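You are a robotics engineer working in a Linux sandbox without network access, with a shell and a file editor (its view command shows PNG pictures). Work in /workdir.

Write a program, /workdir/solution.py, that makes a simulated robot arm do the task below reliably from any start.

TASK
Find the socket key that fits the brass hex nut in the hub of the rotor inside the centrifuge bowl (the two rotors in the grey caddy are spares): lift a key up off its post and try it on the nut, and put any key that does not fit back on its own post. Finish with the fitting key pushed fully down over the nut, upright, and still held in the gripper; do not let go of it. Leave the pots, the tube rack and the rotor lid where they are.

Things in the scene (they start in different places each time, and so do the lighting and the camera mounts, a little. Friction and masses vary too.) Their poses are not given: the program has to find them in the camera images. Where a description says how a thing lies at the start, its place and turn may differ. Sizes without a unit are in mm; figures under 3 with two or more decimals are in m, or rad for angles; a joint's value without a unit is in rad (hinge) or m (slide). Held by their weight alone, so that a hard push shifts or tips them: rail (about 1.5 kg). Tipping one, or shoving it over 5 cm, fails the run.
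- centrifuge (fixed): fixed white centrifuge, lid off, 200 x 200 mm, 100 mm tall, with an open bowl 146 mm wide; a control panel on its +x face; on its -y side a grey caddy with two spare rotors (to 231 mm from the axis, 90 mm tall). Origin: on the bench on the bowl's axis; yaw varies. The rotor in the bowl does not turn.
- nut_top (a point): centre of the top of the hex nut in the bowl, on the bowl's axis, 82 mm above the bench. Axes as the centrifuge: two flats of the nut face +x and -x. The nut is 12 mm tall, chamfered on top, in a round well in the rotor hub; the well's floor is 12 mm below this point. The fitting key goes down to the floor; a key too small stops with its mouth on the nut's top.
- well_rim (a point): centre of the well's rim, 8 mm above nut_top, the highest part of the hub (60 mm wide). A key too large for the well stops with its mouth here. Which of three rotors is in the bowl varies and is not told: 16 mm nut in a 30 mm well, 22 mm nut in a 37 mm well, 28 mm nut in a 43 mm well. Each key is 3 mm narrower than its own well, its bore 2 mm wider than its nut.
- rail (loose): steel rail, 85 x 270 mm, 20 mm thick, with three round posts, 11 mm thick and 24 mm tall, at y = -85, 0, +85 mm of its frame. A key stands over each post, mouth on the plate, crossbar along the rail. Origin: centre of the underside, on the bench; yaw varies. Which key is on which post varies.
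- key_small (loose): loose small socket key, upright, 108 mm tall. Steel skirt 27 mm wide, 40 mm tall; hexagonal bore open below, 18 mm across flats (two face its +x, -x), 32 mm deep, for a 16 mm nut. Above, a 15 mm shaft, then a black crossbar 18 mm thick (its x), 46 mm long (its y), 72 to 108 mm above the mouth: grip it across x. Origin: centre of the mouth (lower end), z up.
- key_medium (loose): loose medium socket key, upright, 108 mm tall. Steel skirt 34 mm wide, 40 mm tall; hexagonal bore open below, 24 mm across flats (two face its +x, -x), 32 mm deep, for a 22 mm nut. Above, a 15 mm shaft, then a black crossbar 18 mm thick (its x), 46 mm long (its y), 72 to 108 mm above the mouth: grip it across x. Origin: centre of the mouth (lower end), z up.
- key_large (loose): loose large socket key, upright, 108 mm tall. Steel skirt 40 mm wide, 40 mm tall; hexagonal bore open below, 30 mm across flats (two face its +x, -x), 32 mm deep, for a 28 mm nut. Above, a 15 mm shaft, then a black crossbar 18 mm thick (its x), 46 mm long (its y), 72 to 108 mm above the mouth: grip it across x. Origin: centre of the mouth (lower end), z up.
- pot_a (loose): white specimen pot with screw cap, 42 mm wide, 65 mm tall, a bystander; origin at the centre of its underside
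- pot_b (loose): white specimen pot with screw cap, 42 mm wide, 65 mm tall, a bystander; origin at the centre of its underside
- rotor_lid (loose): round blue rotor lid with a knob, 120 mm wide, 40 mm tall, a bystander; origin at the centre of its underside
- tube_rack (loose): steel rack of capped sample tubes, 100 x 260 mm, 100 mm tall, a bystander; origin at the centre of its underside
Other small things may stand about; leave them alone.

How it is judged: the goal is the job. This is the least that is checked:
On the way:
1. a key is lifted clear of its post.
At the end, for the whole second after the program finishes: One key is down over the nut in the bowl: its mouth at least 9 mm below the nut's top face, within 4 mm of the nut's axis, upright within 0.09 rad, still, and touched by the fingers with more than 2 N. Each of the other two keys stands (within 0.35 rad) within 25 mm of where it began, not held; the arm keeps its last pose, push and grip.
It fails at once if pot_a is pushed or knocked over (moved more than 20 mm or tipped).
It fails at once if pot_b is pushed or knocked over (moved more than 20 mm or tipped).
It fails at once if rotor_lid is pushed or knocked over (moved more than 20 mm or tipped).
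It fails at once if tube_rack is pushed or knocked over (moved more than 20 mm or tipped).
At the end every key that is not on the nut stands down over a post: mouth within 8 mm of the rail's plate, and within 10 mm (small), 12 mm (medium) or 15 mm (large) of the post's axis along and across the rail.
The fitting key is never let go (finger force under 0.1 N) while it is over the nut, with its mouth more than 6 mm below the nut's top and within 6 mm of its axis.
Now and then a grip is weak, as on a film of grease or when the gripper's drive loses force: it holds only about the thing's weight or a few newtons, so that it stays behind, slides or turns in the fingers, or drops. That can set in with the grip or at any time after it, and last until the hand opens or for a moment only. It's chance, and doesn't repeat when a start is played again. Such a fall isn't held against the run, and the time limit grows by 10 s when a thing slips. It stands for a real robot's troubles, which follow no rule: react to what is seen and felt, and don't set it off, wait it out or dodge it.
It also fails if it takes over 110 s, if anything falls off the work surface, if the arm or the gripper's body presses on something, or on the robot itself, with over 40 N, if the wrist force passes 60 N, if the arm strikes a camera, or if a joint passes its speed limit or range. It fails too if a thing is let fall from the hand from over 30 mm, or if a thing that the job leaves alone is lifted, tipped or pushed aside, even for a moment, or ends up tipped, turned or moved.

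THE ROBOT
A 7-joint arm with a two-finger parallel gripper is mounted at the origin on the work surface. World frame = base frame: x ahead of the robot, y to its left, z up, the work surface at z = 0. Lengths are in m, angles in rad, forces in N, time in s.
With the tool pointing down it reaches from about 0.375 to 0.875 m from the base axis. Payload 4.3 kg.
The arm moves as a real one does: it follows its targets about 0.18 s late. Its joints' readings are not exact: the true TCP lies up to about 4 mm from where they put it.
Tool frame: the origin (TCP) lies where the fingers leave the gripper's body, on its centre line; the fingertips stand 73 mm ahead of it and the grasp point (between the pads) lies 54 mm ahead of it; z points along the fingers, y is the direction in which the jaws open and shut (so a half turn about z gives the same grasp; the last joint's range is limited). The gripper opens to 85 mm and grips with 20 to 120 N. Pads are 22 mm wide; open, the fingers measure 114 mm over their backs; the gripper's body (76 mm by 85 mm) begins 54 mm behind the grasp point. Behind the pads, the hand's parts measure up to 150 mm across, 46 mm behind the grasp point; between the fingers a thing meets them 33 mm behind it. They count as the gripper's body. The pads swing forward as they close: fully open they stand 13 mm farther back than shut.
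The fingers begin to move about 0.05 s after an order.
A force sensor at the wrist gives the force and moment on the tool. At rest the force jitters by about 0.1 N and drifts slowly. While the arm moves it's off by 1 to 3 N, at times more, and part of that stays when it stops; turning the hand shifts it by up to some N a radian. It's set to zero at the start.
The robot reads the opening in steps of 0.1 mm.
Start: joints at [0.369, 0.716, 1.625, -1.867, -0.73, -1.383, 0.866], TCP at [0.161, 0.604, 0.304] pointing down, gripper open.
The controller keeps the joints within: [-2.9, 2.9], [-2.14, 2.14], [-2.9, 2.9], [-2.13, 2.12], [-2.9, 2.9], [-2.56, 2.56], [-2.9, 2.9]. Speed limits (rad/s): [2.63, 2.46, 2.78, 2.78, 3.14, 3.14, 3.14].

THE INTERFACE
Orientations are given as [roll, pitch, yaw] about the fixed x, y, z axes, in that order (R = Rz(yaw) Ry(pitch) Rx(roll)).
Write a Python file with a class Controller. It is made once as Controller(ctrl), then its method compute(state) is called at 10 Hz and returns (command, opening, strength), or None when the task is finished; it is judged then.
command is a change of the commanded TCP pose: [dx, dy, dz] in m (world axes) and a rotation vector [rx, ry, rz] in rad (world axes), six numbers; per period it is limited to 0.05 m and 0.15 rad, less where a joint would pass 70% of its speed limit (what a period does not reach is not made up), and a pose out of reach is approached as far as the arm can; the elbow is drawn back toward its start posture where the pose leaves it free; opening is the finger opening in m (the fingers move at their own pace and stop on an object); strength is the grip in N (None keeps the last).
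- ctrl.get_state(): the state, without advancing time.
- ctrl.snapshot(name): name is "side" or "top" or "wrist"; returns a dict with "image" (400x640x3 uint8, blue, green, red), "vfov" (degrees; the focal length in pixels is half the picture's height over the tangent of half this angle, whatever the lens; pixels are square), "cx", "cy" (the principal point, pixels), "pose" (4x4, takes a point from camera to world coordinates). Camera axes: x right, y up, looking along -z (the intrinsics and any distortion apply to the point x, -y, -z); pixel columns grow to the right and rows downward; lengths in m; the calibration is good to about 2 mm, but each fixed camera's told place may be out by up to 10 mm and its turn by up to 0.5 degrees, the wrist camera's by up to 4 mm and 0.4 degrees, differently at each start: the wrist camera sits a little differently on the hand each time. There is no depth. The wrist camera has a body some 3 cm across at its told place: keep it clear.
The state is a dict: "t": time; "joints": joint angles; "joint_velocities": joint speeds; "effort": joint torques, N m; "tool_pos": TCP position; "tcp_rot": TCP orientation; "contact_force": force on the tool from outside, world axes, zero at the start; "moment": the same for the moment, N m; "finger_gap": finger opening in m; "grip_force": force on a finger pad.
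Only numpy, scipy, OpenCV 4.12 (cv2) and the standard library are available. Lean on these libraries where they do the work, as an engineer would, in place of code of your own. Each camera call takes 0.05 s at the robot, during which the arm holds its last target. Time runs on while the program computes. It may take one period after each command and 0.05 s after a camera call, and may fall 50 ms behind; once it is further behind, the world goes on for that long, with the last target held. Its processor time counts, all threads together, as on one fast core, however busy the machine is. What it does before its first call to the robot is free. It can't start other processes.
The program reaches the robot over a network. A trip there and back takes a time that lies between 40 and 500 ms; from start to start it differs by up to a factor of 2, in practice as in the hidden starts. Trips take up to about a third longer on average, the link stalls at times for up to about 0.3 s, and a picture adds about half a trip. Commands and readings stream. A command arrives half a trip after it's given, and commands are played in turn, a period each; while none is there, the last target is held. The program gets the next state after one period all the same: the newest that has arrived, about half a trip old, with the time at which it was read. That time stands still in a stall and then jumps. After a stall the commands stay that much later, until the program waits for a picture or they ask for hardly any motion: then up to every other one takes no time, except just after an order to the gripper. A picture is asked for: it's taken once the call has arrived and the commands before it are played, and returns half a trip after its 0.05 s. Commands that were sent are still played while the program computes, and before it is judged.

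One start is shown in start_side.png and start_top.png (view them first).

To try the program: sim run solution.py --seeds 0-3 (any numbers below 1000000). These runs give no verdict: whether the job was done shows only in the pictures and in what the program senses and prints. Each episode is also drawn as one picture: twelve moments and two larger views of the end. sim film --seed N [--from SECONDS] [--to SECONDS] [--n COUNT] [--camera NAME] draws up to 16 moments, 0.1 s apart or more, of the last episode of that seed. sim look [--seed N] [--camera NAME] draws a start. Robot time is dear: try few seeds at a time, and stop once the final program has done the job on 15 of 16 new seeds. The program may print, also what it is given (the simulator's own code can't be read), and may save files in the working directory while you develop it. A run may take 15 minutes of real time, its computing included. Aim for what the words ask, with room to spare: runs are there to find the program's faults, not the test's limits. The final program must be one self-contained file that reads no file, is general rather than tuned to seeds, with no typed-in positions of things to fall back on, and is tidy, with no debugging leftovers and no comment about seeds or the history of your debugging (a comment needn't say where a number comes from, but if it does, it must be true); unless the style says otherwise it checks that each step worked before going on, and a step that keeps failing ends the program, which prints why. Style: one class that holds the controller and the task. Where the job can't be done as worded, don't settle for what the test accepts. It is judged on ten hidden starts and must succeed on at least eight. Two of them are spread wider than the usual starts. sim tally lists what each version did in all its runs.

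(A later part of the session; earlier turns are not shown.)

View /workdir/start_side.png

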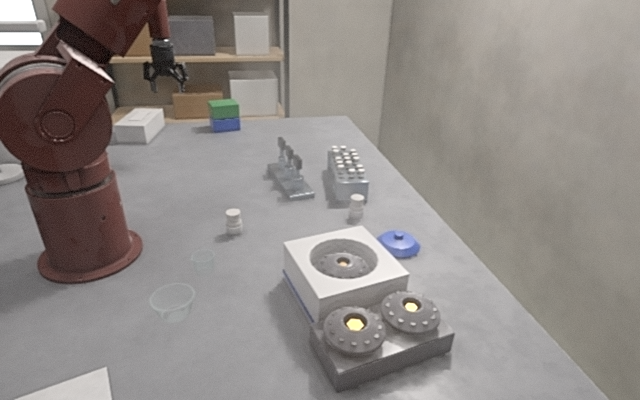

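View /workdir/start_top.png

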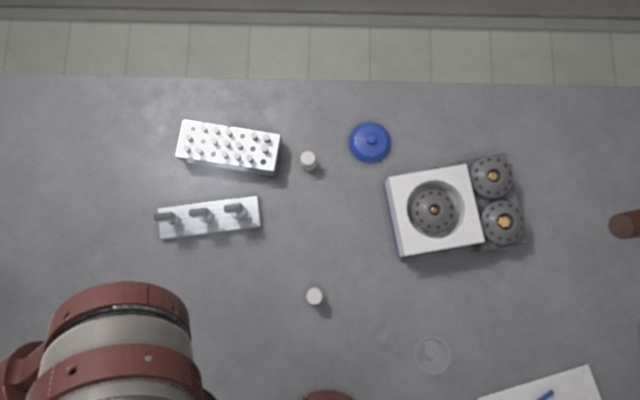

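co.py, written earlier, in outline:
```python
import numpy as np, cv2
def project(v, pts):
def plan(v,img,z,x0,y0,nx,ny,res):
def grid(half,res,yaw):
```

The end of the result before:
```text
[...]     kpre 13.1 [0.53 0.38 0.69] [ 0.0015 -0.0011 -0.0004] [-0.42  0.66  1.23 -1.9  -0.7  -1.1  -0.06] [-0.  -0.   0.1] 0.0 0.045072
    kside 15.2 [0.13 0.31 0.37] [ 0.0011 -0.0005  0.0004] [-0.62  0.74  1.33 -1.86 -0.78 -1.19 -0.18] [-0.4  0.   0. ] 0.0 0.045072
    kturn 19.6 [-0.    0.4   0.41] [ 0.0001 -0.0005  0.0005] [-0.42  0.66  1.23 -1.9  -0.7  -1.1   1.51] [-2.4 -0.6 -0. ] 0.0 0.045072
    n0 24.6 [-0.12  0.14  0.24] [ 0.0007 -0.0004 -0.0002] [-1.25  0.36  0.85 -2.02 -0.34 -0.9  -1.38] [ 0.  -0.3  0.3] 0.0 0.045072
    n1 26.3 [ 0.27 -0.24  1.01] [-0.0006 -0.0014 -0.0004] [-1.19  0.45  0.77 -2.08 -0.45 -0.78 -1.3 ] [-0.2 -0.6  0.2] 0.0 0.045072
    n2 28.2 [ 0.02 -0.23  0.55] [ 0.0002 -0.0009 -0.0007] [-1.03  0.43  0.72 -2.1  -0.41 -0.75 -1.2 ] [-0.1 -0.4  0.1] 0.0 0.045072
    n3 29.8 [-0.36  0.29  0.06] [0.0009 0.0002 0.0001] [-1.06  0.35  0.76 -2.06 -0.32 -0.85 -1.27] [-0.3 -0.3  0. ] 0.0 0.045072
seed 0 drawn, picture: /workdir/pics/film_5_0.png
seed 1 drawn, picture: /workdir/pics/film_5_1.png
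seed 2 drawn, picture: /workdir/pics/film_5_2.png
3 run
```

```bash
cd /workdir; cat > mont.py <<'E'
import pickle,glob,cv2,numpy as np,sys
fs=sorted(glob.glob('d/p1_*'))
for j,f in enumerate(fs):
    v,_=pickle.load(open(f,'rb'))
    im=[v[k]['image'] for k in 'k0 k1 k2 kpre kside kturn n0 n1 n3'.split()]
    cv2.imwrite(f'm{j}.png',np.vstack([np.hstack(im[i:i+3]) for i in (0,3,6)]))
E
python3 mont.py
```

View /workdir/m0.png

View /workdir/m2.png

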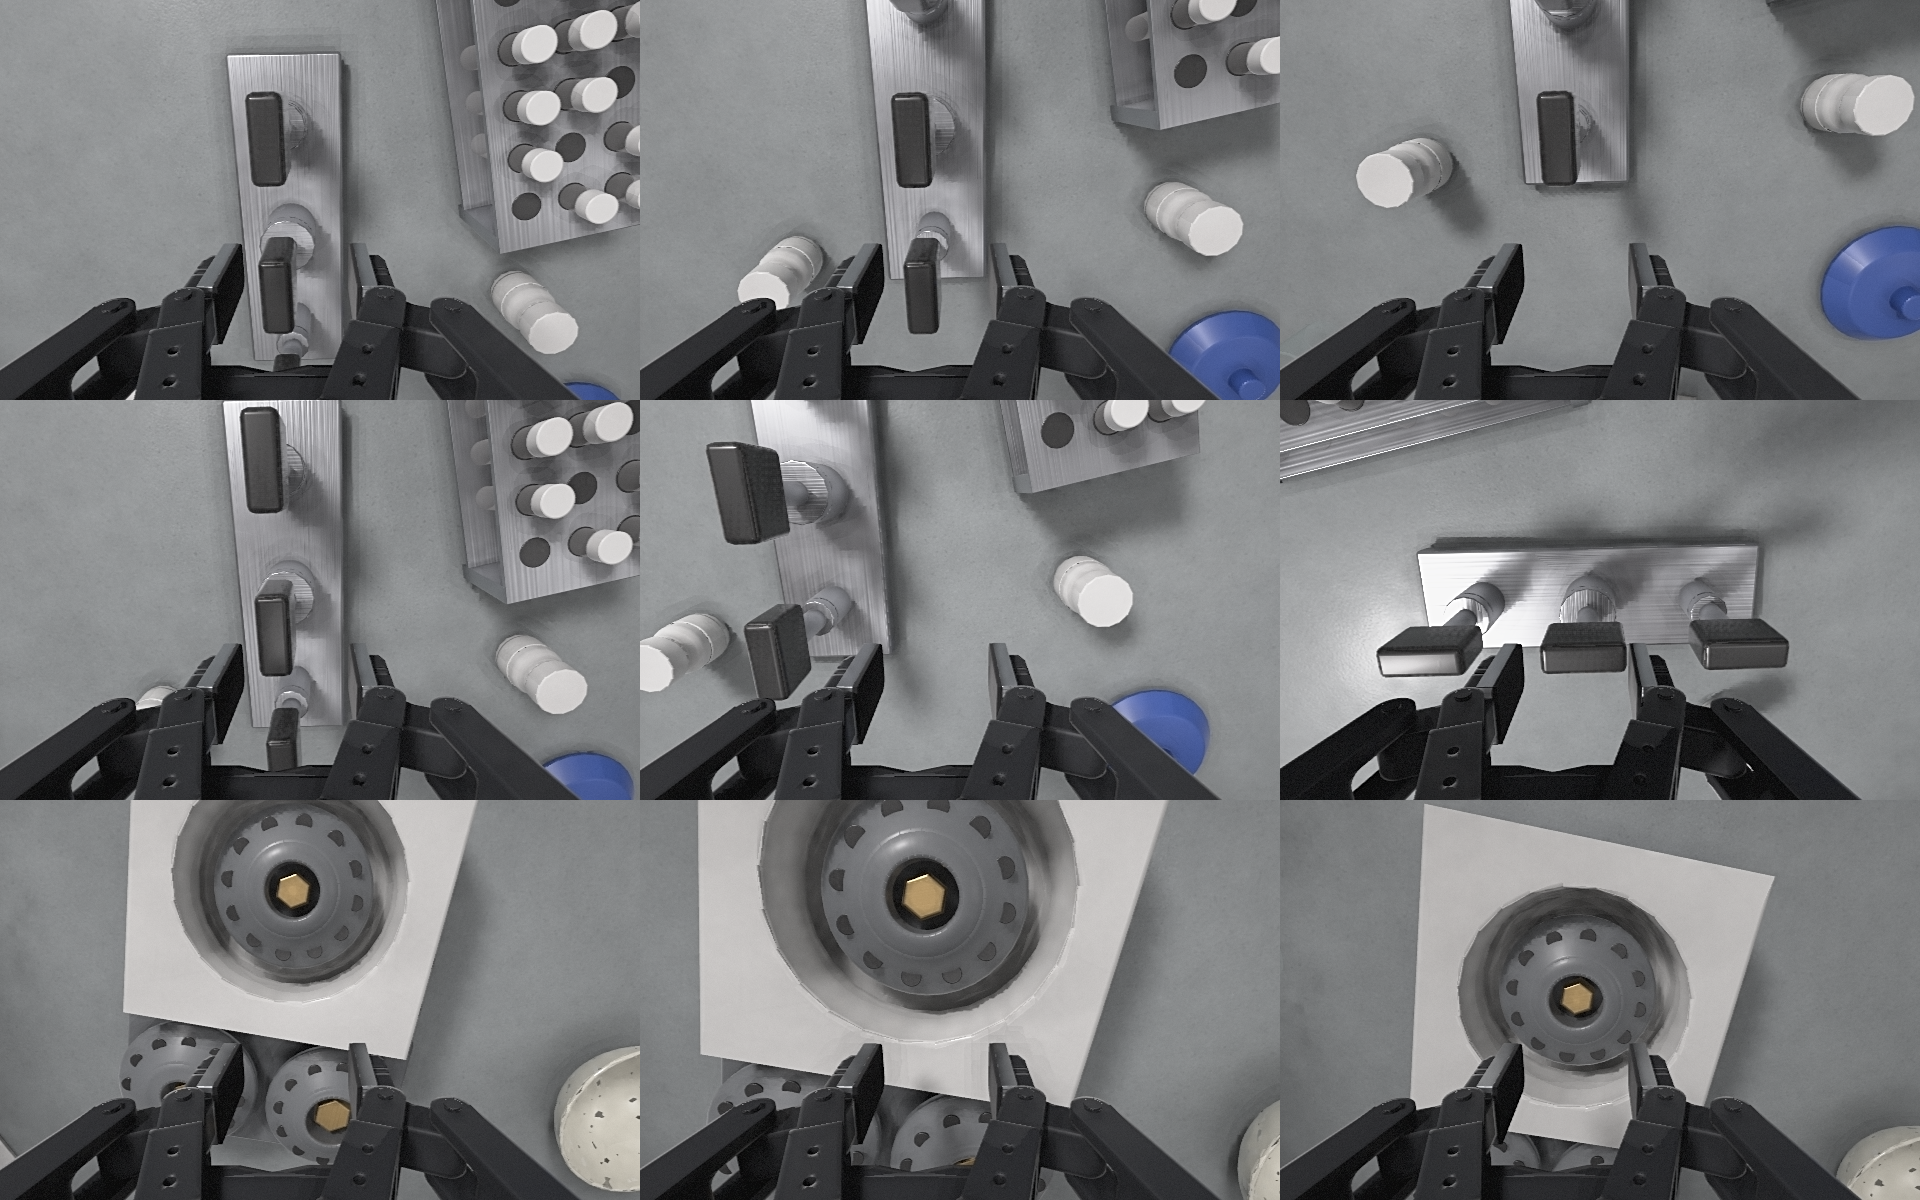

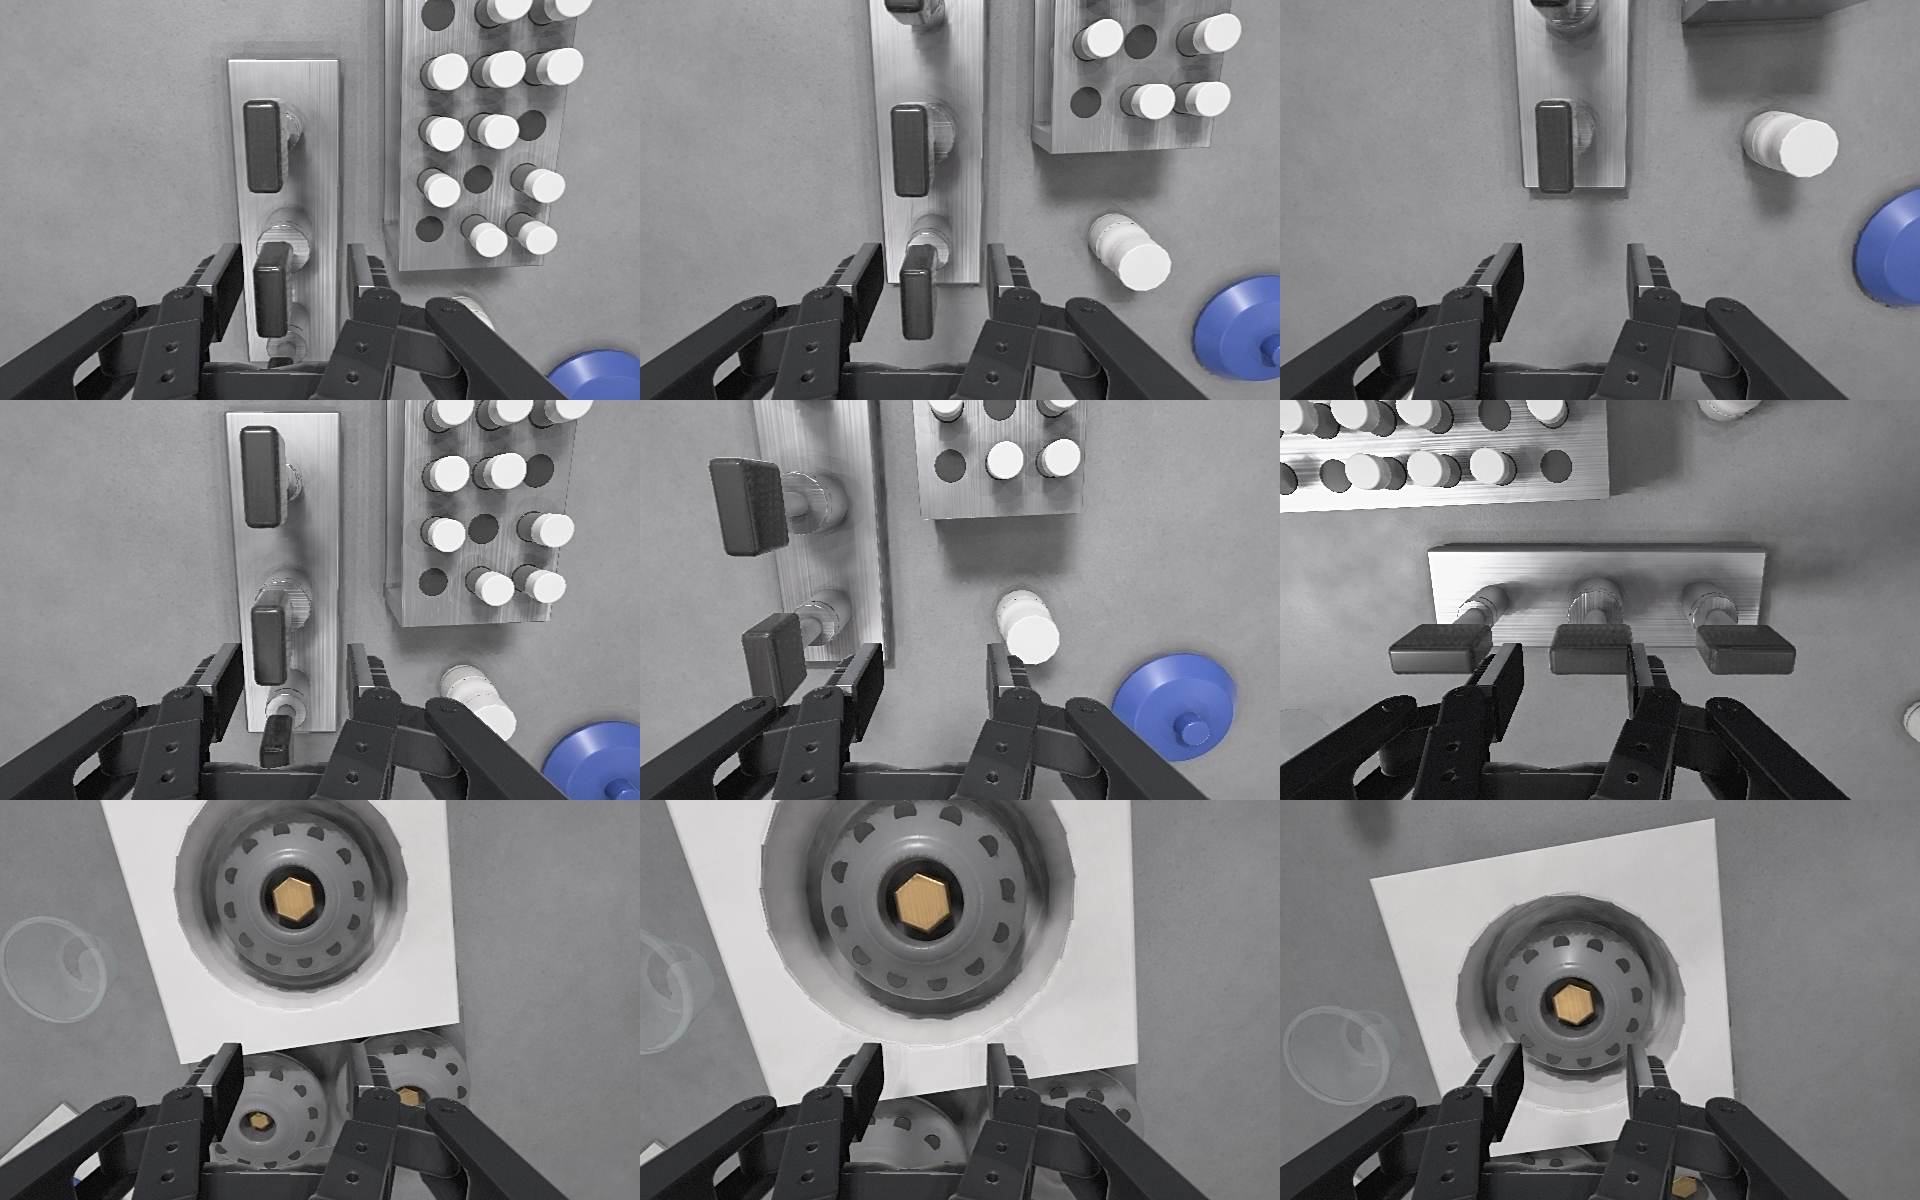

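```bash
cd /workdir; cat > z.py <<'E'
import pickle,glob,cv2,numpy as np,sys
rows=[]
for j,f in enumerate(sorted(glob.glob('d/p1_*'))):
    v,_=pickle.load(open(f,'rb'))
    def c(k,x,y): return cv2.resize(v[k]['image'][y-60:y+60,x-60:x+60],None,fx=3.2,fy=3.2,interpolation=cv2.INTER_CUBIC)
    rows.append(np.hstack([c('n1',285,100),c('n3',295,200),c('k1',280,145),c('kpre',285,220),c('kside',165,100)]))
cv2.imwrite('m.png',np.vstack(rows))
E
python3 z.py
```

View /workdir/m.png

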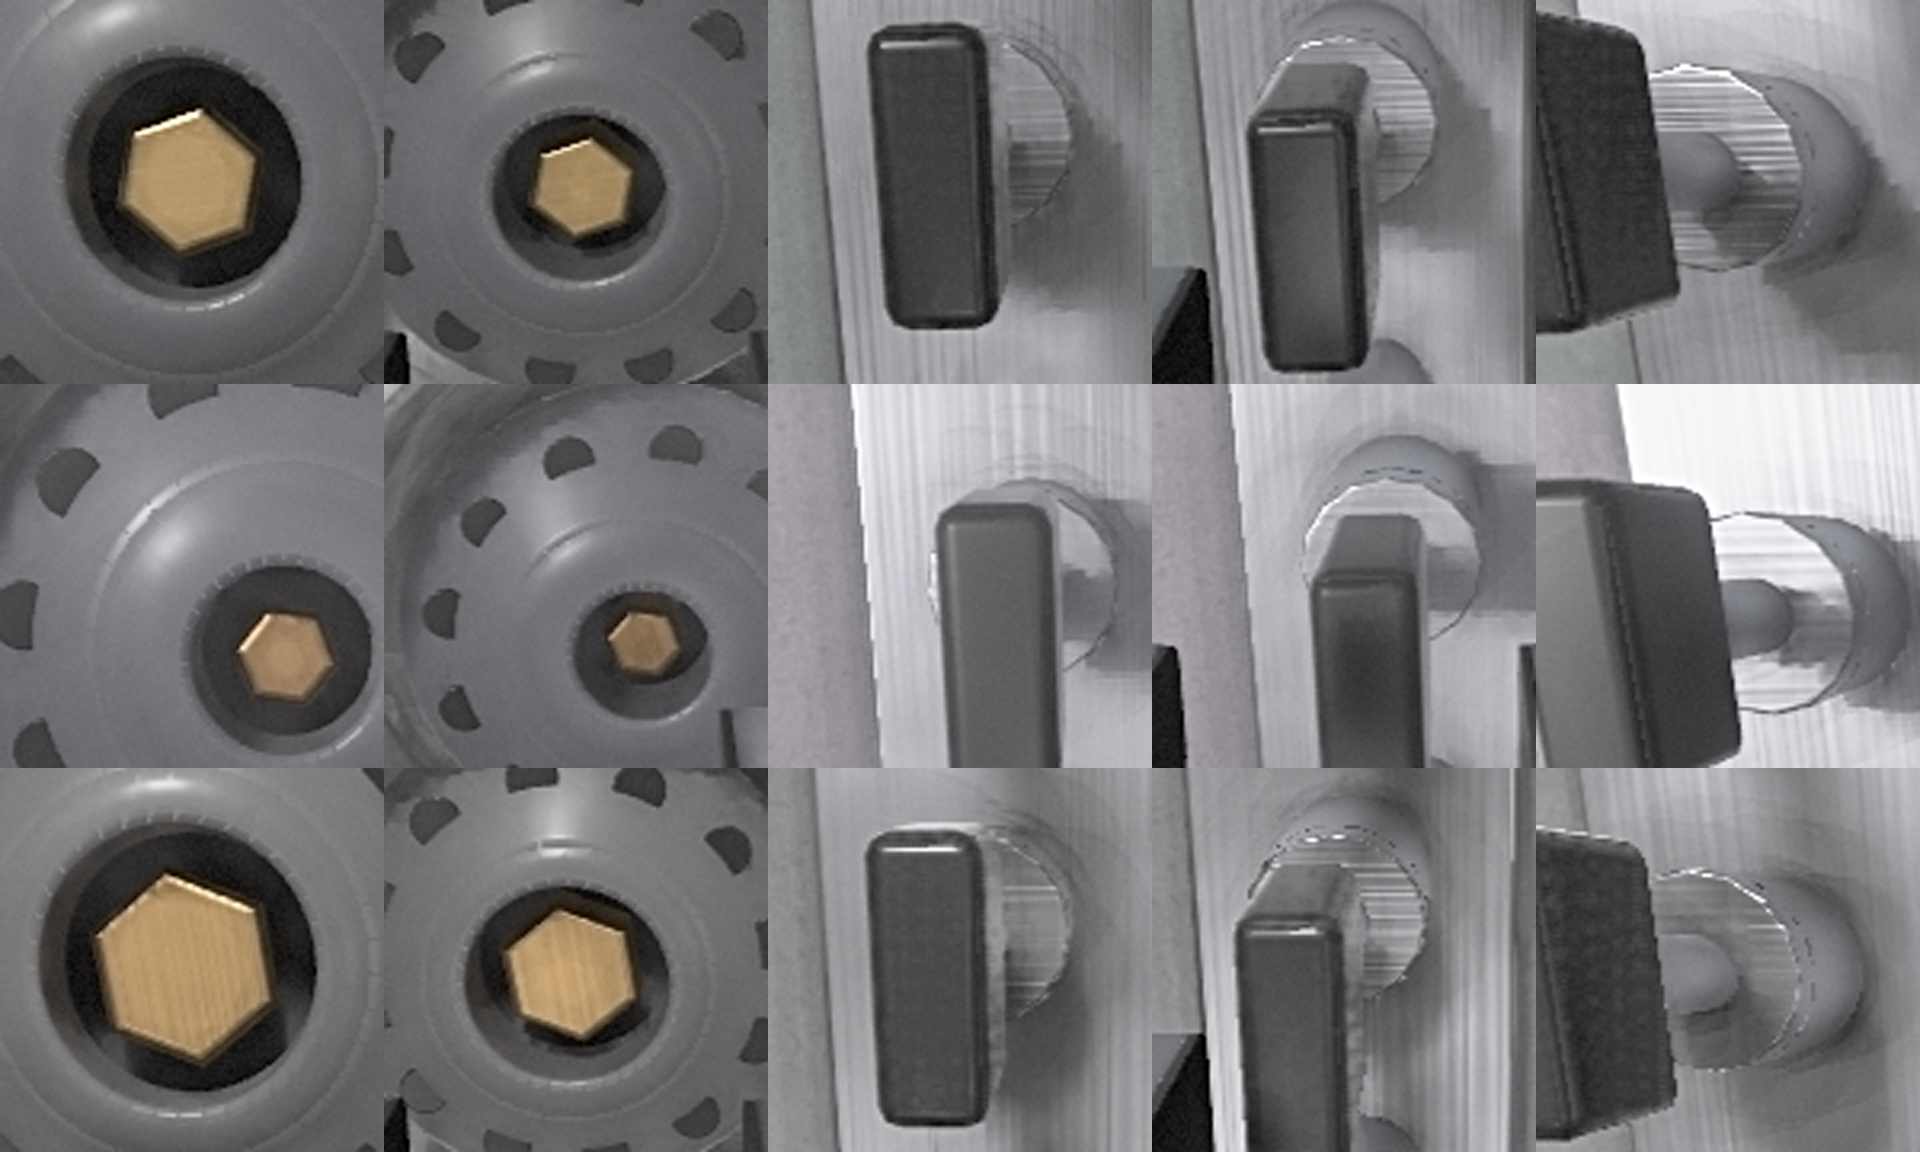

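```bash
cd /workdir; cat > pf.py <<'E'
import numpy as np, cv2, pickle, glob, time
from co import project, plan
from scipy.optimize import least_squares
from scipy.ndimage import map_coordinates
np.set_printoptions(precision=2,suppress=True,linewidth=160)
def place(pts,p):
    c,s=np.cos(p[3]),np.sin(p[3])
    return pts@np.array([[c,s,0],[-s,c,0],[0,0,1]])+p[:3]
def hexa(af):
    a=np.radians(30+60*np.arange(6)); return np.c_[np.cos(a),np.sin(a),0*a]*af/np.sqrt(3)
def bar(r=.003):
    P=[]
    for sx in(1,-1):
      for sy in(1,-1):
        for a in np.linspace(0,np.pi/2,4):
          for e in (0,.3,.6):
            P.append([sx*(.009-r+r*np.cos(a)*np.cos(e)),sy*(.023-r+r*np.sin(a)*np.cos(e)),-r+r*np.sin(e)])
    return np.array(P)
def edges(v,img,pts,reach):
    h=cv2.convexHull(project(v,pts).astype(np.float32))[:,0]
    Q=[];N=[]
    for a,b in zip(h,np.roll(h,-1,0)):
        L=np.linalg.norm(b-a)
        if L<6: continue
        t=(b-a)/L; n=np.array([t[1],-t[0]])
        for s in np.linspace(2,L-2,int(L/1.5)): Q.append(a+t*s); N.append(n)
    Q=np.array(Q);N=np.array(N)
    o=np.arange(-reach-.5,reach+.51,.25)
    S=Q[:,None]+o[None,:,None]*N[:,None]
    pr=map_coordinates(img,[S[...,1],S[...,0]],order=1,mode='nearest')
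    g=pr[:,:-4]-pr[:,4:]; k=g.argmax(1)
    w=np.clip(g-.5*g.max(1,keepdims=True),0,None)*(abs(np.arange(g.shape[1])-k[:,None])<=5)+1e-9
    d=(w*o[2:-2]).sum(1)/w.sum(1)
    return Q+d[:,None]*N,N,g.max(1)
def fit(views,imgs,model,p0,sig,reaches=(6,3,2)):
    p=np.array(p0,float); sig=np.array(sig)
    for reach in reaches:
        E=[edges(v,i,model(p),reach) for v,i in zip(views,imgs)]
        def res(u):
            m=model(p0+u*sig)
            return np.concatenate([(project(v,m)@n.T).max(0)-(q*n).sum(1) for v,(q,n,g) in zip(views,E)]+[.3*u])
        r=least_squares(res,(p-p0)/sig,loss='cauchy',f_scale=reach/5)
        p=p0+r.x*sig
    return p,np.mean(abs(r.fun)<.7),np.median(abs(r.fun))
def unproj(v,uv,z):
    f=200/np.tan(np.radians(v['vfov'])/2)
    d=v['pose'][:3,:3]@[(uv[0]-v['cx'])/f,-(uv[1]-v['cy'])/f,-1]; o=v['pose'][:3,3]
    return o+d*(z-o[2])/d[2]
if __name__=='__main__':
  for f in sorted(glob.glob('d/p1_*')):
    V,_=pickle.load(open(f,'rb')); c,r=V['co']
    br=lambda v:v['image'][...,2].astype(np.float32)
    v=V['n1']; im=v['image'].astype(int); m=((im[...,2]-im[...,0])>45).astype(np.uint8); m[200:]=0
    ys,xs=np.nonzero(m); p=unproj(v,(xs.mean(),ys.mean()),.082); af=np.sqrt(len(xs)/.866)*.188/350
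    nm=lambda p:place(hexa(p[4]),p)
    for ks in (['n0','n1','n2','n3'],['n1','n3'],['n1','n2'],['n0','n3']):
        t=time.time();vs=[V[k] for k in ks]
        q,a,b=fit(vs,[br(v) for v in vs],nm,np.r_[p,c[3],af],[.005,.005,.005,.2,.003]); print(ks,q*[1e3,1e3,1e3,57.3,1e3],a,b,time.time()-t)
        if len(ks)==4: q0=q
    for k in ['n0','n1','n2','n3']:
        q,a,b=fit([V[k]],[br(V[k])],nm,q0,[.005,.005,1e-5,.2,.003]); print('  ',k,(q-q0)*[1e3,1e3,1e3,57.3,1e3],a,b)
    B=bar(); bm=lambda p:place(B,p); dk=lambda v:-np.log(v['image'].mean(2).astype(np.float32)+10)
    p0=np.array([r[1],r[2],.128,r[3]])
    v=V['k1']; P=plan(v,dk(v),.128,p0[0]-.04,p0[1]-.04,81,81,.001)
    from co import grid
    x,y=grid(.035,.001,r[3]); a=(abs(x)<.009)&(abs(y)<.023); b=(abs(x)<.013)&(abs(y)<.027)&~a
    l=cv2.minMaxLoc(cv2.filter2D(P,-1,(a/a.sum()-b/b.sum()).astype(np.float32),borderType=cv2.BORDER_REPLICATE))[3]; p0[:2]+=np.array(l)*.001-.04
    for ks in (['k1','kpre','k0','kside'],['k1'],['k1','kpre'],['k1','k0'],['k1','kside']):
        vs=[V[k] for k in ks]
        q,a,b=fit(vs,[dk(v) for v in vs],bm,p0,[.005,.005,.005,.2]); print(ks,q*[1e3,1e3,1e3,57.3],a,b)
        if len(ks)==4: q0=q
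    for k in ['k1','kpre','k0','kside','kturn']:
        q,a,b=fit([V[k]],[dk(V[k])],bm,q0,[.005,.005,1e-5,.2],(12,6,3,2)); print('  ',k,(q-q0)*[1e3,1e3,1e3,57.3],a,b)
E
python3 pf.py
```

```text
['n0', 'n1', 'n2', 'n3'] [ 503.83 -300.55   82.01  -18.46   19.2 ] 0.6816608996539792 0.42389412789981407 0.0462954044342041
['n1', 'n3'] [ 503.86 -300.69   80.6   -18.     19.4 ] 0.6866666666666666 0.4117128501209777 0.03849625587463379
['n1', 'n2'] [ 504.   -300.71   81.99  -17.99   19.33] 0.6829268292682927 0.40356322971531 0.0326693058013916
['n0', 'n3'] [ 503.67 -300.44   81.78  -18.     19.23] 0.7615384615384615 0.33252600340652805 0.036102294921875
   n0 [0.14 0.07 0.   0.09 0.03] 1.0 0.17740312028059435
   n1 [ 0.31 -0.14 -0.    0.14  0.04] 0.9111111111111111 0.25512566965076644
   n2 [-0.45  0.05  0.    0.01 -0.24] 0.8311688311688312 0.18879180063345302
   n3 [-0.68  0.16 -0.   -0.02 -0.27] 0.9692307692307692 0.13306052894295206
['k1', 'kpre', 'k0', 'kside'] [541.9  142.51 127.78  -6.09] 0.4340659340659341 0.8575788903709736
['k1'] [542.47 142.77 128.08  -6.05] 0.33557046979865773 1.022768941771858
['k1', 'kpre'] [541.72 141.79 126.63  -6.09] 0.5615942028985508 0.6106400689219882
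['k1', 'k0'] [541.89 142.45 128.03  -6.1 ] 0.4583333333333333 0.8057485493099534
['k1', 'kside'] [542.07 142.37 127.46  -6.07] 0.429042904290429 0.8693591518262167
   k1 [ 0.   -0.01 -0.    0.  ] 0.40939597315436244 0.9039092435798466
   kpre [-0. -0.  0. -0.] 0.4580152671755725 0.8646638554462811
   k0 [-0.19 -0.02  0.   -0.02] 0.5042016806722689 0.620245571292088
   kside [ 0.12  0.08 -0.    0.01] 0.42138364779874216 0.9108247219045182
   kturn [-1.08 -0.02  0.   -0.  ] 0.5038167938931297 0.6772591760174009
['n0', 'n1', 'n2', 'n3'] [ 467.29 -269.28   82.87   14.17   12.85] 0.7675675675675676 0.30701173729218567 0.020133018493652344
['n1', 'n3'] [ 467.12 -269.46   81.71   15.89   12.77] 0.7628865979381443 0.2897420029990485 0.01991581916809082
['n1', 'n2'] [ 467.27 -269.39   82.92   14.07   12.86] 0.7523809523809524 0.31939651409712155 0.013744831085205078
['n0', 'n3'] [ 467.11 -269.21   82.26   14.32   12.71] 0.7619047619047619 0.24210616660778328 0.016099929809570312
   n0 [ 0.17  0.08 -0.    0.15  0.08] 1.0 0.121241380494439
   n1 [ 0.05 -0.07 -0.    0.06 -0.01] 1.0 0.24404234165888283
   n2 [-0.71  0.02  0.    0.56  0.32] 0.7924528301886793 0.16139857814727065
   n3 [-0.67  0.43 -0.    0.21  0.1 ] 1.0 0.1302512009477823
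['k1', 'kpre', 'k0', 'kside'] [555.31 301.49 125.01  -6.01] 0.6116504854368932 0.491833334024534
['k1'] [556.   302.99 128.    -6.  ] 0.36879432624113473 0.8044769999948187
['k1', 'kpre'] [555.26 301.11 123.75  -6.03] 0.7248062015503876 0.4276273536342785
['k1', 'k0'] [556. 303. 128.  -6.] 0.41732283464566927 0.8015513779701848
['k1', 'kside'] [555.6  302.59 125.4   -5.95] 0.584192439862543 0.5673496495474382
   k1 [ 0.07 -0.01 -0.    0.01] 0.6906474820143885 0.32909275620477274
   kpre [-0.03 -0.06 -0.   -0.  ] 0.6991869918699187 0.37183175538143587
   k0 [-0.01 -0.    0.   -0.  ] 0.6991150442477876 0.4131348459430342
   kside [-0.03  1.11 -0.   -0.01] 0.6578947368421053 0.4860080508157196
   kturn [ 3.27  4.31 -0.    0.  ] 0.7744360902255639 0.3548011868067249
['n0', 'n1', 'n2', 'n3'] [ 423.69 -281.47   80.3   -15.07   25.29] 0.5638297872340425 0.5902986930272291 0.05671858787536621
['n1', 'n3'] [ 423.83 -281.59   80.01  -14.96   25.34] 0.8112244897959183 0.30809723362673225 0.040665388107299805
['n1', 'n2'] [ 424.01 -281.61   81.4   -15.03   25.1 ] 0.6839622641509434 0.38575647549211745 0.04415702819824219
['n0', 'n3'] [ 424.38 -281.37   81.9   -15.06   25.17] 0.6785714285714286 0.30773690358834926 0.03943490982055664
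   n0 [ 0.76  0.07  0.   -0.06  0.02] 0.9887640449438202 0.13045073598008727
   n1 [ 0.3  -0.18  0.    0.04  0.01] 0.9829059829059829 0.1542828078152354
   n2 [-0.71  0.34  0.   -0.58 -0.38] 0.9595959595959596 0.19073899013551454
   n3 [-0.3   0.44  0.   -0.03 -0.25] 0.9880952380952381 0.14125075045743074
['k1', 'kpre', 'k0', 'kside'] [573.76 198.24 123.28 -24.03] 0.6602687140115163 0.5010407437765139
['k1'] [575. 198. 128. -24.] 0.5136986301369864 0.6303110758530153
['k1', 'kpre'] [573.87 198.26 123.13 -24.02] 0.7662835249042146 0.3821528375451635
['k1', 'k0'] [574.91 198.05 128.01 -24.01] 0.3423076923076923 1.0592392264708224
['k1', 'kside'] [575.01 198.   128.   -24.  ] 0.44256756756756754 1.147618172469123
   k1 [ 0.2  -0.   -0.    0.02] 0.9078014184397163 0.44280628684981593
   kpre [-0.34 -0.63 -0.01 -0.  ] 0.8373983739837398 0.43825643866023256
   k0 [-0.7  -0.19  0.   -0.04] 0.9217391304347826 0.48584707929336446
   kside [ 0.83  1.71 -0.    0.31] 0.7631578947368421 0.14754129182557207
   kturn [-0.9  3.5  0.   0. ] 0.8217054263565892 0.30155485607565424
```

```bash
cd /workdir; sed -i "s/loss='cauchy',f_scale=reach\/5/loss='soft_l1',f_scale=.2/; s/dk=lambda v:-np.log(v\['image'\].mean(2).astype(np.float32)+10)/dk=lambda v:-v['image'].mean(2).astype(np.float32)/" pf.py; python3 pf.py | grep -v "n[0-3]"; cat > ds.py <<'E'
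from pf import *
# straightness of the white housing's edges
for f in sorted(glob.glob('d/p1_*')):
    V,_=pickle.load(open(f,'rb')); c,r=V['co']
    sq=lambda p:place(np.array([[1,1,0],[1,-1,0],[-1,-1,0],[-1,1,0]])*.1,p)
    for k in ('n0','n1','n3'):
        v=V[k]; g=v['image'].mean(2)
        p,a,b=fit([v],[g],sq,np.array([c[1],c[2],.1,c[3]]),[.01,.01,.005,.1],(25,12,6,3))
        q,n,s=edges(v,g,sq(p),4); ok=(q[:,1]>3)&(q[:,1]<240)&(s>12)
        for nn in np.unique(n[ok],axis=0):
            m=ok&(n==nn).all(1); Q=q[m]
            if len(Q)<80: continue
            t=Q@[-nn[1],nn[0]]; d=(Q-[v['cx'],v['cy']])@nn; t-=t.mean()
            co=np.polyfit(t,d,2); print(k,p*[1e3,1e3,1e3,57.3],'dist %.0f len %.0f k1~%.3f rms %.2f'%(co[2],np.ptp(t),co[0]*356**2/co[2],np.std(d-np.polyval(co,t))))
E
python3 ds.py
```

```text
['k1', 'kpre', 'k0', 'kside'] [541.82 142.41 127.48  -6.09] 0.47619047619047616 0.7383824553044747
['k1'] [542.13 142.22 128.06  -6.07] 0.4899328859060403 0.7499000699575618
['k1', 'kpre'] [541.72 141.78 126.74  -6.09] 0.6715867158671587 0.4690672449010549
['k1', 'k0'] [541.9  142.37 128.16  -6.1 ] 0.4810606060606061 0.7432046233586505
['k1', 'kside'] [542.11 142.56 127.94  -6.08] 0.4605263157894737 0.7693424252073839
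   k1 [ 0.16 -0.36 -0.    0.02] 0.5675675675675675 0.6301158812183871
   kpre [-0.08 -0.07  0.   -0.01] 0.5615384615384615 0.4644870986258667
   k0 [-0.42 -0.19  0.   -0.03] 0.6554621848739496 0.4330408919967681
   kside [ 0.11  0.13 -0.    0.01] 0.44654088050314467 0.7717653313032145
   kturn [-1.19  0.26  0.   -0.  ] 0.5725190839694656 0.5494241677866682
['k1', 'kpre', 'k0', 'kside'] [555.33 301.59 125.14  -6.01] 0.6660268714011516 0.45837980636753173
['k1'] [556. 303. 128.  -6.] 0.44680851063829785 0.7874099347020831
['k1', 'kpre'] [555.51 301.63 125.77  -6.01] 0.6984732824427481 0.37038930264398573
['k1', 'k0'] [555.99 303.   128.    -6.  ] 0.4566929133858268 0.7448847265510778
['k1', 'kside'] [555.89 302.45 126.37  -5.93] 0.5567010309278351 0.6532258470703027
   k1 [ 0.16 -0.06 -0.    0.01] 0.7553956834532374 0.3161232749014289
   kpre [-0. -0.  0. -0.] 0.7804878048780488 0.36357560051715154
   k0 [-0.17 -0.11 -0.   -0.01] 0.7699115044247787 0.3474140321140453
   kside [-0.1   1.14 -0.   -0.02] 0.6842105263157895 0.4418976721442931
   kturn [ 3.37  4.25 -0.    0.  ] 0.7744360902255639 0.26908563160853305
['k1', 'kpre', 'k0', 'kside'] [574.51 198.27 128.1  -24.05] 0.39473684210526316 0.9131165546674076
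['k1'] [575. 198. 128. -24.] 0.5205479452054794 0.4496720471886988
['k1', 'kpre'] [574.85 198.13 127.99 -24.02] 0.458955223880597 0.8088522611155042
['k1', 'k0'] [574.63 198.2  128.06 -24.04] 0.43846153846153846 0.9859542191316137
['k1', 'kside'] [575.   198.03 128.   -24.  ] 0.4391891891891892 1.0754208556466835
   k1 [ 0.  0. -0.  0.] 0.4965986394557823 0.7230540738672175
   kpre [-0. -0.  0.  0.] 0.5 0.7023254286164189
   k0 [-0.2   0.07  0.   -0.02] 0.423728813559322 1.03285656876767
   kside [ 1.15  0.83 -0.    0.17] 0.44871794871794873 1.0772337809453774
   kturn [-0.19  0.34  0.    0.  ] 0.4198473282442748 0.8287413893878011
n0 [ 504.09 -299.91  100.7    71.61] dist 202 len 201 k1~0.015 rms 0.16
n0 [ 504.09 -299.91  100.7    71.61] dist 58 len 169 k1~-0.069 rms 0.16
n0 [ 504.09 -299.91  100.7    71.61] dist 95 len 245 k1~-0.014 rms 0.18
n3 [ 502.12 -300.67   98.9   -18.32] dist 190 len 235 k1~-0.002 rms 0.15
n3 [ 502.12 -300.67   98.9   -18.32] dist 146 len 352 k1~0.001 rms 0.17
n3 [ 502.12 -300.67   98.9   -18.32] dist 127 len 165 k1~-0.032 rms 0.36
n0 [ 469.22 -265.74  105.03   15.09] dist 124 len 246 k1~-0.001 rms 0.09
n1 [ 462.27 -251.62   99.34   14.97] dist 177 len 271 k1~0.000 rms 0.09
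n1 [ 462.27 -251.62   99.34   14.97] dist 223 len 207 k1~-0.000 rms 0.10
n3 [ 462. -252.  100.   15.] dist 139 len 236 k1~-0.010 rms 0.11
n0 [ 425.03 -280.18   99.56  -15.63] dist 160 len 246 k1~-0.000 rms 0.10
n0 [ 425.03 -280.18   99.56  -15.63] dist 132 len 218 k1~0.005 rms 0.13
n1 [ 424.3  -280.01   98.61  -15.98] dist 221 len 249 k1~-0.001 rms 0.10
n1 [ 424.3  -280.01   98.61  -15.98] dist 171 len 236 k1~-0.002 rms 0.12
n3 [ 422.73 -281.39   97.92  -15.26] dist 189 len 168 k1~-0.008 rms 0.10
n3 [ 422.73 -281.39   97.92  -15.26] dist 151 len 346 k1~-0.000 rms 0.13
n3 [ 422.73 -281.39   97.92  -15.26] dist 122 len 218 k1~0.002 rms 0.13
```

```bash
cd /workdir; python3 - <<'E'
s=open('pf.py').read()
a=s.index('def edges'); b=s.index('def unproj')
s=s[:a]+'''def edges(v,img,pts,reach):
    uv=project(v,pts); h=cv2.convexHull(uv.astype(np.float32),returnPoints=False)[:,0]
    W=[];N=[]
    for i,j in zip(h,np.roll(h,-1)):
        L=np.linalg.norm(uv[j]-uv[i])
        if L<6: continue
        t=(uv[j]-uv[i])/L
        for s in np.linspace(2,L-2,int(L/1.5))/L:
            w=np.zeros(len(uv)); w[i]=1-s; w[j]=s; W.append(w); N.append([t[1],-t[0]])
    W=np.array(W);N=np.array(N);Q=W@uv
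    o=np.arange(-reach-.5,reach+.51,.25)
    S=Q[:,None]+o[None,:,None]*N[:,None]
    pr=map_coordinates(img,[S[...,1],S[...,0]],order=1,mode='nearest')
    g=pr[:,:-4]-pr[:,4:]; k=g.argmax(1)
    w=np.clip(g-.5*g.max(1,keepdims=True),0,None)*(abs(np.arange(g.shape[1])-k[:,None])<=5)+1e-9
    d=(w*o[2:-2]).sum(1)/w.sum(1)
    return Q+d[:,None]*N,N,W
def fit(views,imgs,model,p0,sig,reaches=(6,3,2)):
    p=np.array(p0,float); sig=np.array(sig)
    for reach in reaches:
        E=[edges(v,i,model(p),reach) for v,i in zip(views,imgs)]
        def res(u):
            m=model(p0+u*sig)
            return np.concatenate([((W@project(v,m)-q)*n).sum(1) for v,(q,n,W) in zip(views,E)]+[.3*u])
        r=least_squares(res,(p-p0)/sig,loss='soft_l1',f_scale=.3)
        p=p0+r.x*sig
    return p,round(np.mean(abs(r.fun)<.7),2),round(np.median(abs(r.fun)),2)
'''+s[b:]
s=s.replace("bm=lambda p:place(B,p)","bm=lambda p:place(B+np.sign(B)*[p[4],p[4],0],p)").replace("p0=np.array([r[1],r[2],.128,r[3]])","p0=np.array([r[1],r[2],.128,r[3],0])").replace("[.005,.005,.005,.2]","[.005,.005,.005,.2,.0005]").replace("[.005,.005,1e-5,.2]","[.005,.005,1e-5,.2,1e-6]").replace("[1e3,1e3,1e3,57.3]","[1e3,1e3,1e3,57.3,1e3]")
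open('pf.py','w').write(s)
E
python3 pf.py
```

```text
['n0', 'n1', 'n2', 'n3'] [ 503.77 -300.54   82.09  -17.18   19.18] 0.68 0.46 0.023245573043823242
['n1', 'n3'] [ 503.83 -300.63   81.05  -16.7    19.27] 0.64 0.48 0.01389765739440918
['n1', 'n2'] [ 503.92 -300.62   82.21  -17.07   19.21] 0.63 0.46 0.012366533279418945
['n0', 'n3'] [ 503.61 -300.41   82.03  -16.89   19.16] 0.77 0.33 0.011170148849487305
   n0 [ 0.2   0.06 -0.    0.69  0.09] 1.0 0.12
   n1 [ 0.4  -0.11  0.    0.7   0.02] 0.98 0.21
   n2 [-0.39  0.04 -0.    0.91 -0.22] 0.9 0.21
   n3 [-0.64  0.19 -0.    0.67 -0.27] 0.97 0.1
['k1', 'kpre', 'k0', 'kside'] [541.73 142.07 127.3   -4.35  -0.34] 0.68 0.46
['k1'] [542.16 141.99 128.3   -4.91  -0.35] 1.0 0.08
['k1', 'kpre'] [541.85 141.92 127.3   -4.86  -0.28] 0.95 0.35
['k1', 'k0'] [541.86 141.9  127.29  -4.96  -0.26] 0.65 0.39
['k1', 'kside'] [542.16 142.49 127.87  -4.5   -0.37] 0.77 0.27
   k1 [ 0.27 -0.2   0.   -0.58  0.  ] 1.0 0.1
   kpre [-0.45 -3.83  0.   -0.22  0.  ] 0.87 0.1
   k0 [-0.63 -2.38 -0.   -0.3   0.  ] 0.88 0.09
   kside [ 0.11  0.85  0.    0.16 -0.  ] 0.87 0.29
   kturn [-1.06  1.   -0.    0.03 -0.  ] 0.98 0.11
['n0', 'n1', 'n2', 'n3'] [ 467.17 -269.29   82.72   15.31   12.91] 0.76 0.43 0.019195556640625
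['n1', 'n3'] [ 467.11 -269.49   81.44   15.17   12.85] 0.82 0.27 0.013071537017822266
['n1', 'n2'] [ 467.2  -269.36   82.9    15.58   12.92] 0.79 0.38 0.014865875244140625
['n0', 'n3'] [ 467.09 -269.22   82.19   15.31   12.84] 0.81 0.33 0.012076139450073242
   n0 [0.29 0.09 0.   0.18 0.07] 1.0 0.08
   n1 [ 0.17 -0.07 -0.   -0.06 -0.08] 1.0 0.24
   n2 [-0.55 -0.08  0.    0.7   0.42] 0.87 0.2
   n3 [-0.57  0.37 -0.   -1.16  0.05] 1.0 0.14
['k1', 'kpre', 'k0', 'kside'] [555.46 301.8  125.55  -4.68  -0.2 ] 0.92 0.26
['k1'] [555.66 301.75 126.19  -4.67  -0.2 ] 1.0 0.07
['k1', 'kpre'] [555.52 301.69 125.67  -4.73  -0.18] 0.99 0.19
['k1', 'k0'] [555.49 301.68 125.61  -4.68  -0.16] 0.99 0.25
['k1', 'kside'] [555.69 302.35 125.81  -4.63  -0.21] 0.81 0.17
   k1 [ 0.13 -0.16  0.   -0.    0.  ] 1.0 0.1
   kpre [-0.09 -0.09  0.   -0.1   0.  ] 1.0 0.08
   k0 [-0.23 -0.11  0.    0.03 -0.  ] 0.99 0.08
   kside [0.14 0.96 0.   0.13 0.  ] 0.9 0.22
   kturn [ 3.45  4.01  0.   -0.37  0.  ] 0.92 0.17
['n0', 'n1', 'n2', 'n3'] [ 423.67 -281.43   80.33  -14.93   25.24] 0.58 0.57 0.024646997451782227
['n1', 'n3'] [ 423.72 -281.56   79.54  -14.82   25.37] 0.84 0.36 0.016190290451049805
['n1', 'n2'] [ 423.65 -281.5    80.51  -14.98   25.2 ] 0.52 0.67 0.015308856964111328
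['n0', 'n3'] [ 424.02 -281.24   81.04  -14.96   25.24] 0.65 0.44 0.013964653015136719
   n0 [ 0.78  0.02 -0.    0.39  0.09] 0.99 0.13
   n1 [ 0.32 -0.21 -0.    0.24  0.06] 0.99 0.15
   n2 [-0.67  0.3  -0.    0.   -0.33] 0.97 0.19
   n3 [-0.28  0.39 -0.    0.09 -0.19] 0.99 0.14
['k1', 'kpre', 'k0', 'kside'] [574.66 199.22 125.99 -24.37  -0.4 ] 0.45 0.81
['k1'] [574.34 198.5  124.59 -24.08  -0.2 ] 0.99 0.07
['k1', 'kpre'] [574.37 198.63 125.19 -24.11  -0.22] 0.99 0.27
['k1', 'k0'] [574.26 198.6  124.83 -24.06  -0.21] 0.67 0.37
['k1', 'kside'] [574.85 199.4  125.1  -23.98  -0.41] 0.67 0.52
   k1 [-1.3  -3.4   0.    0.19  0.  ] 0.91 0.25
   kpre [-1.58 -3.32  0.    0.19  0.  ] 0.89 0.29
   k0 [-1.51 -1.84  0.    0.39  0.  ] 0.83 0.24
   kside [1.22 0.27 0.   1.6  0.  ] 0.68 0.35
   kturn [-0.55  1.97  0.    0.57  0.  ] 0.87 0.32
```

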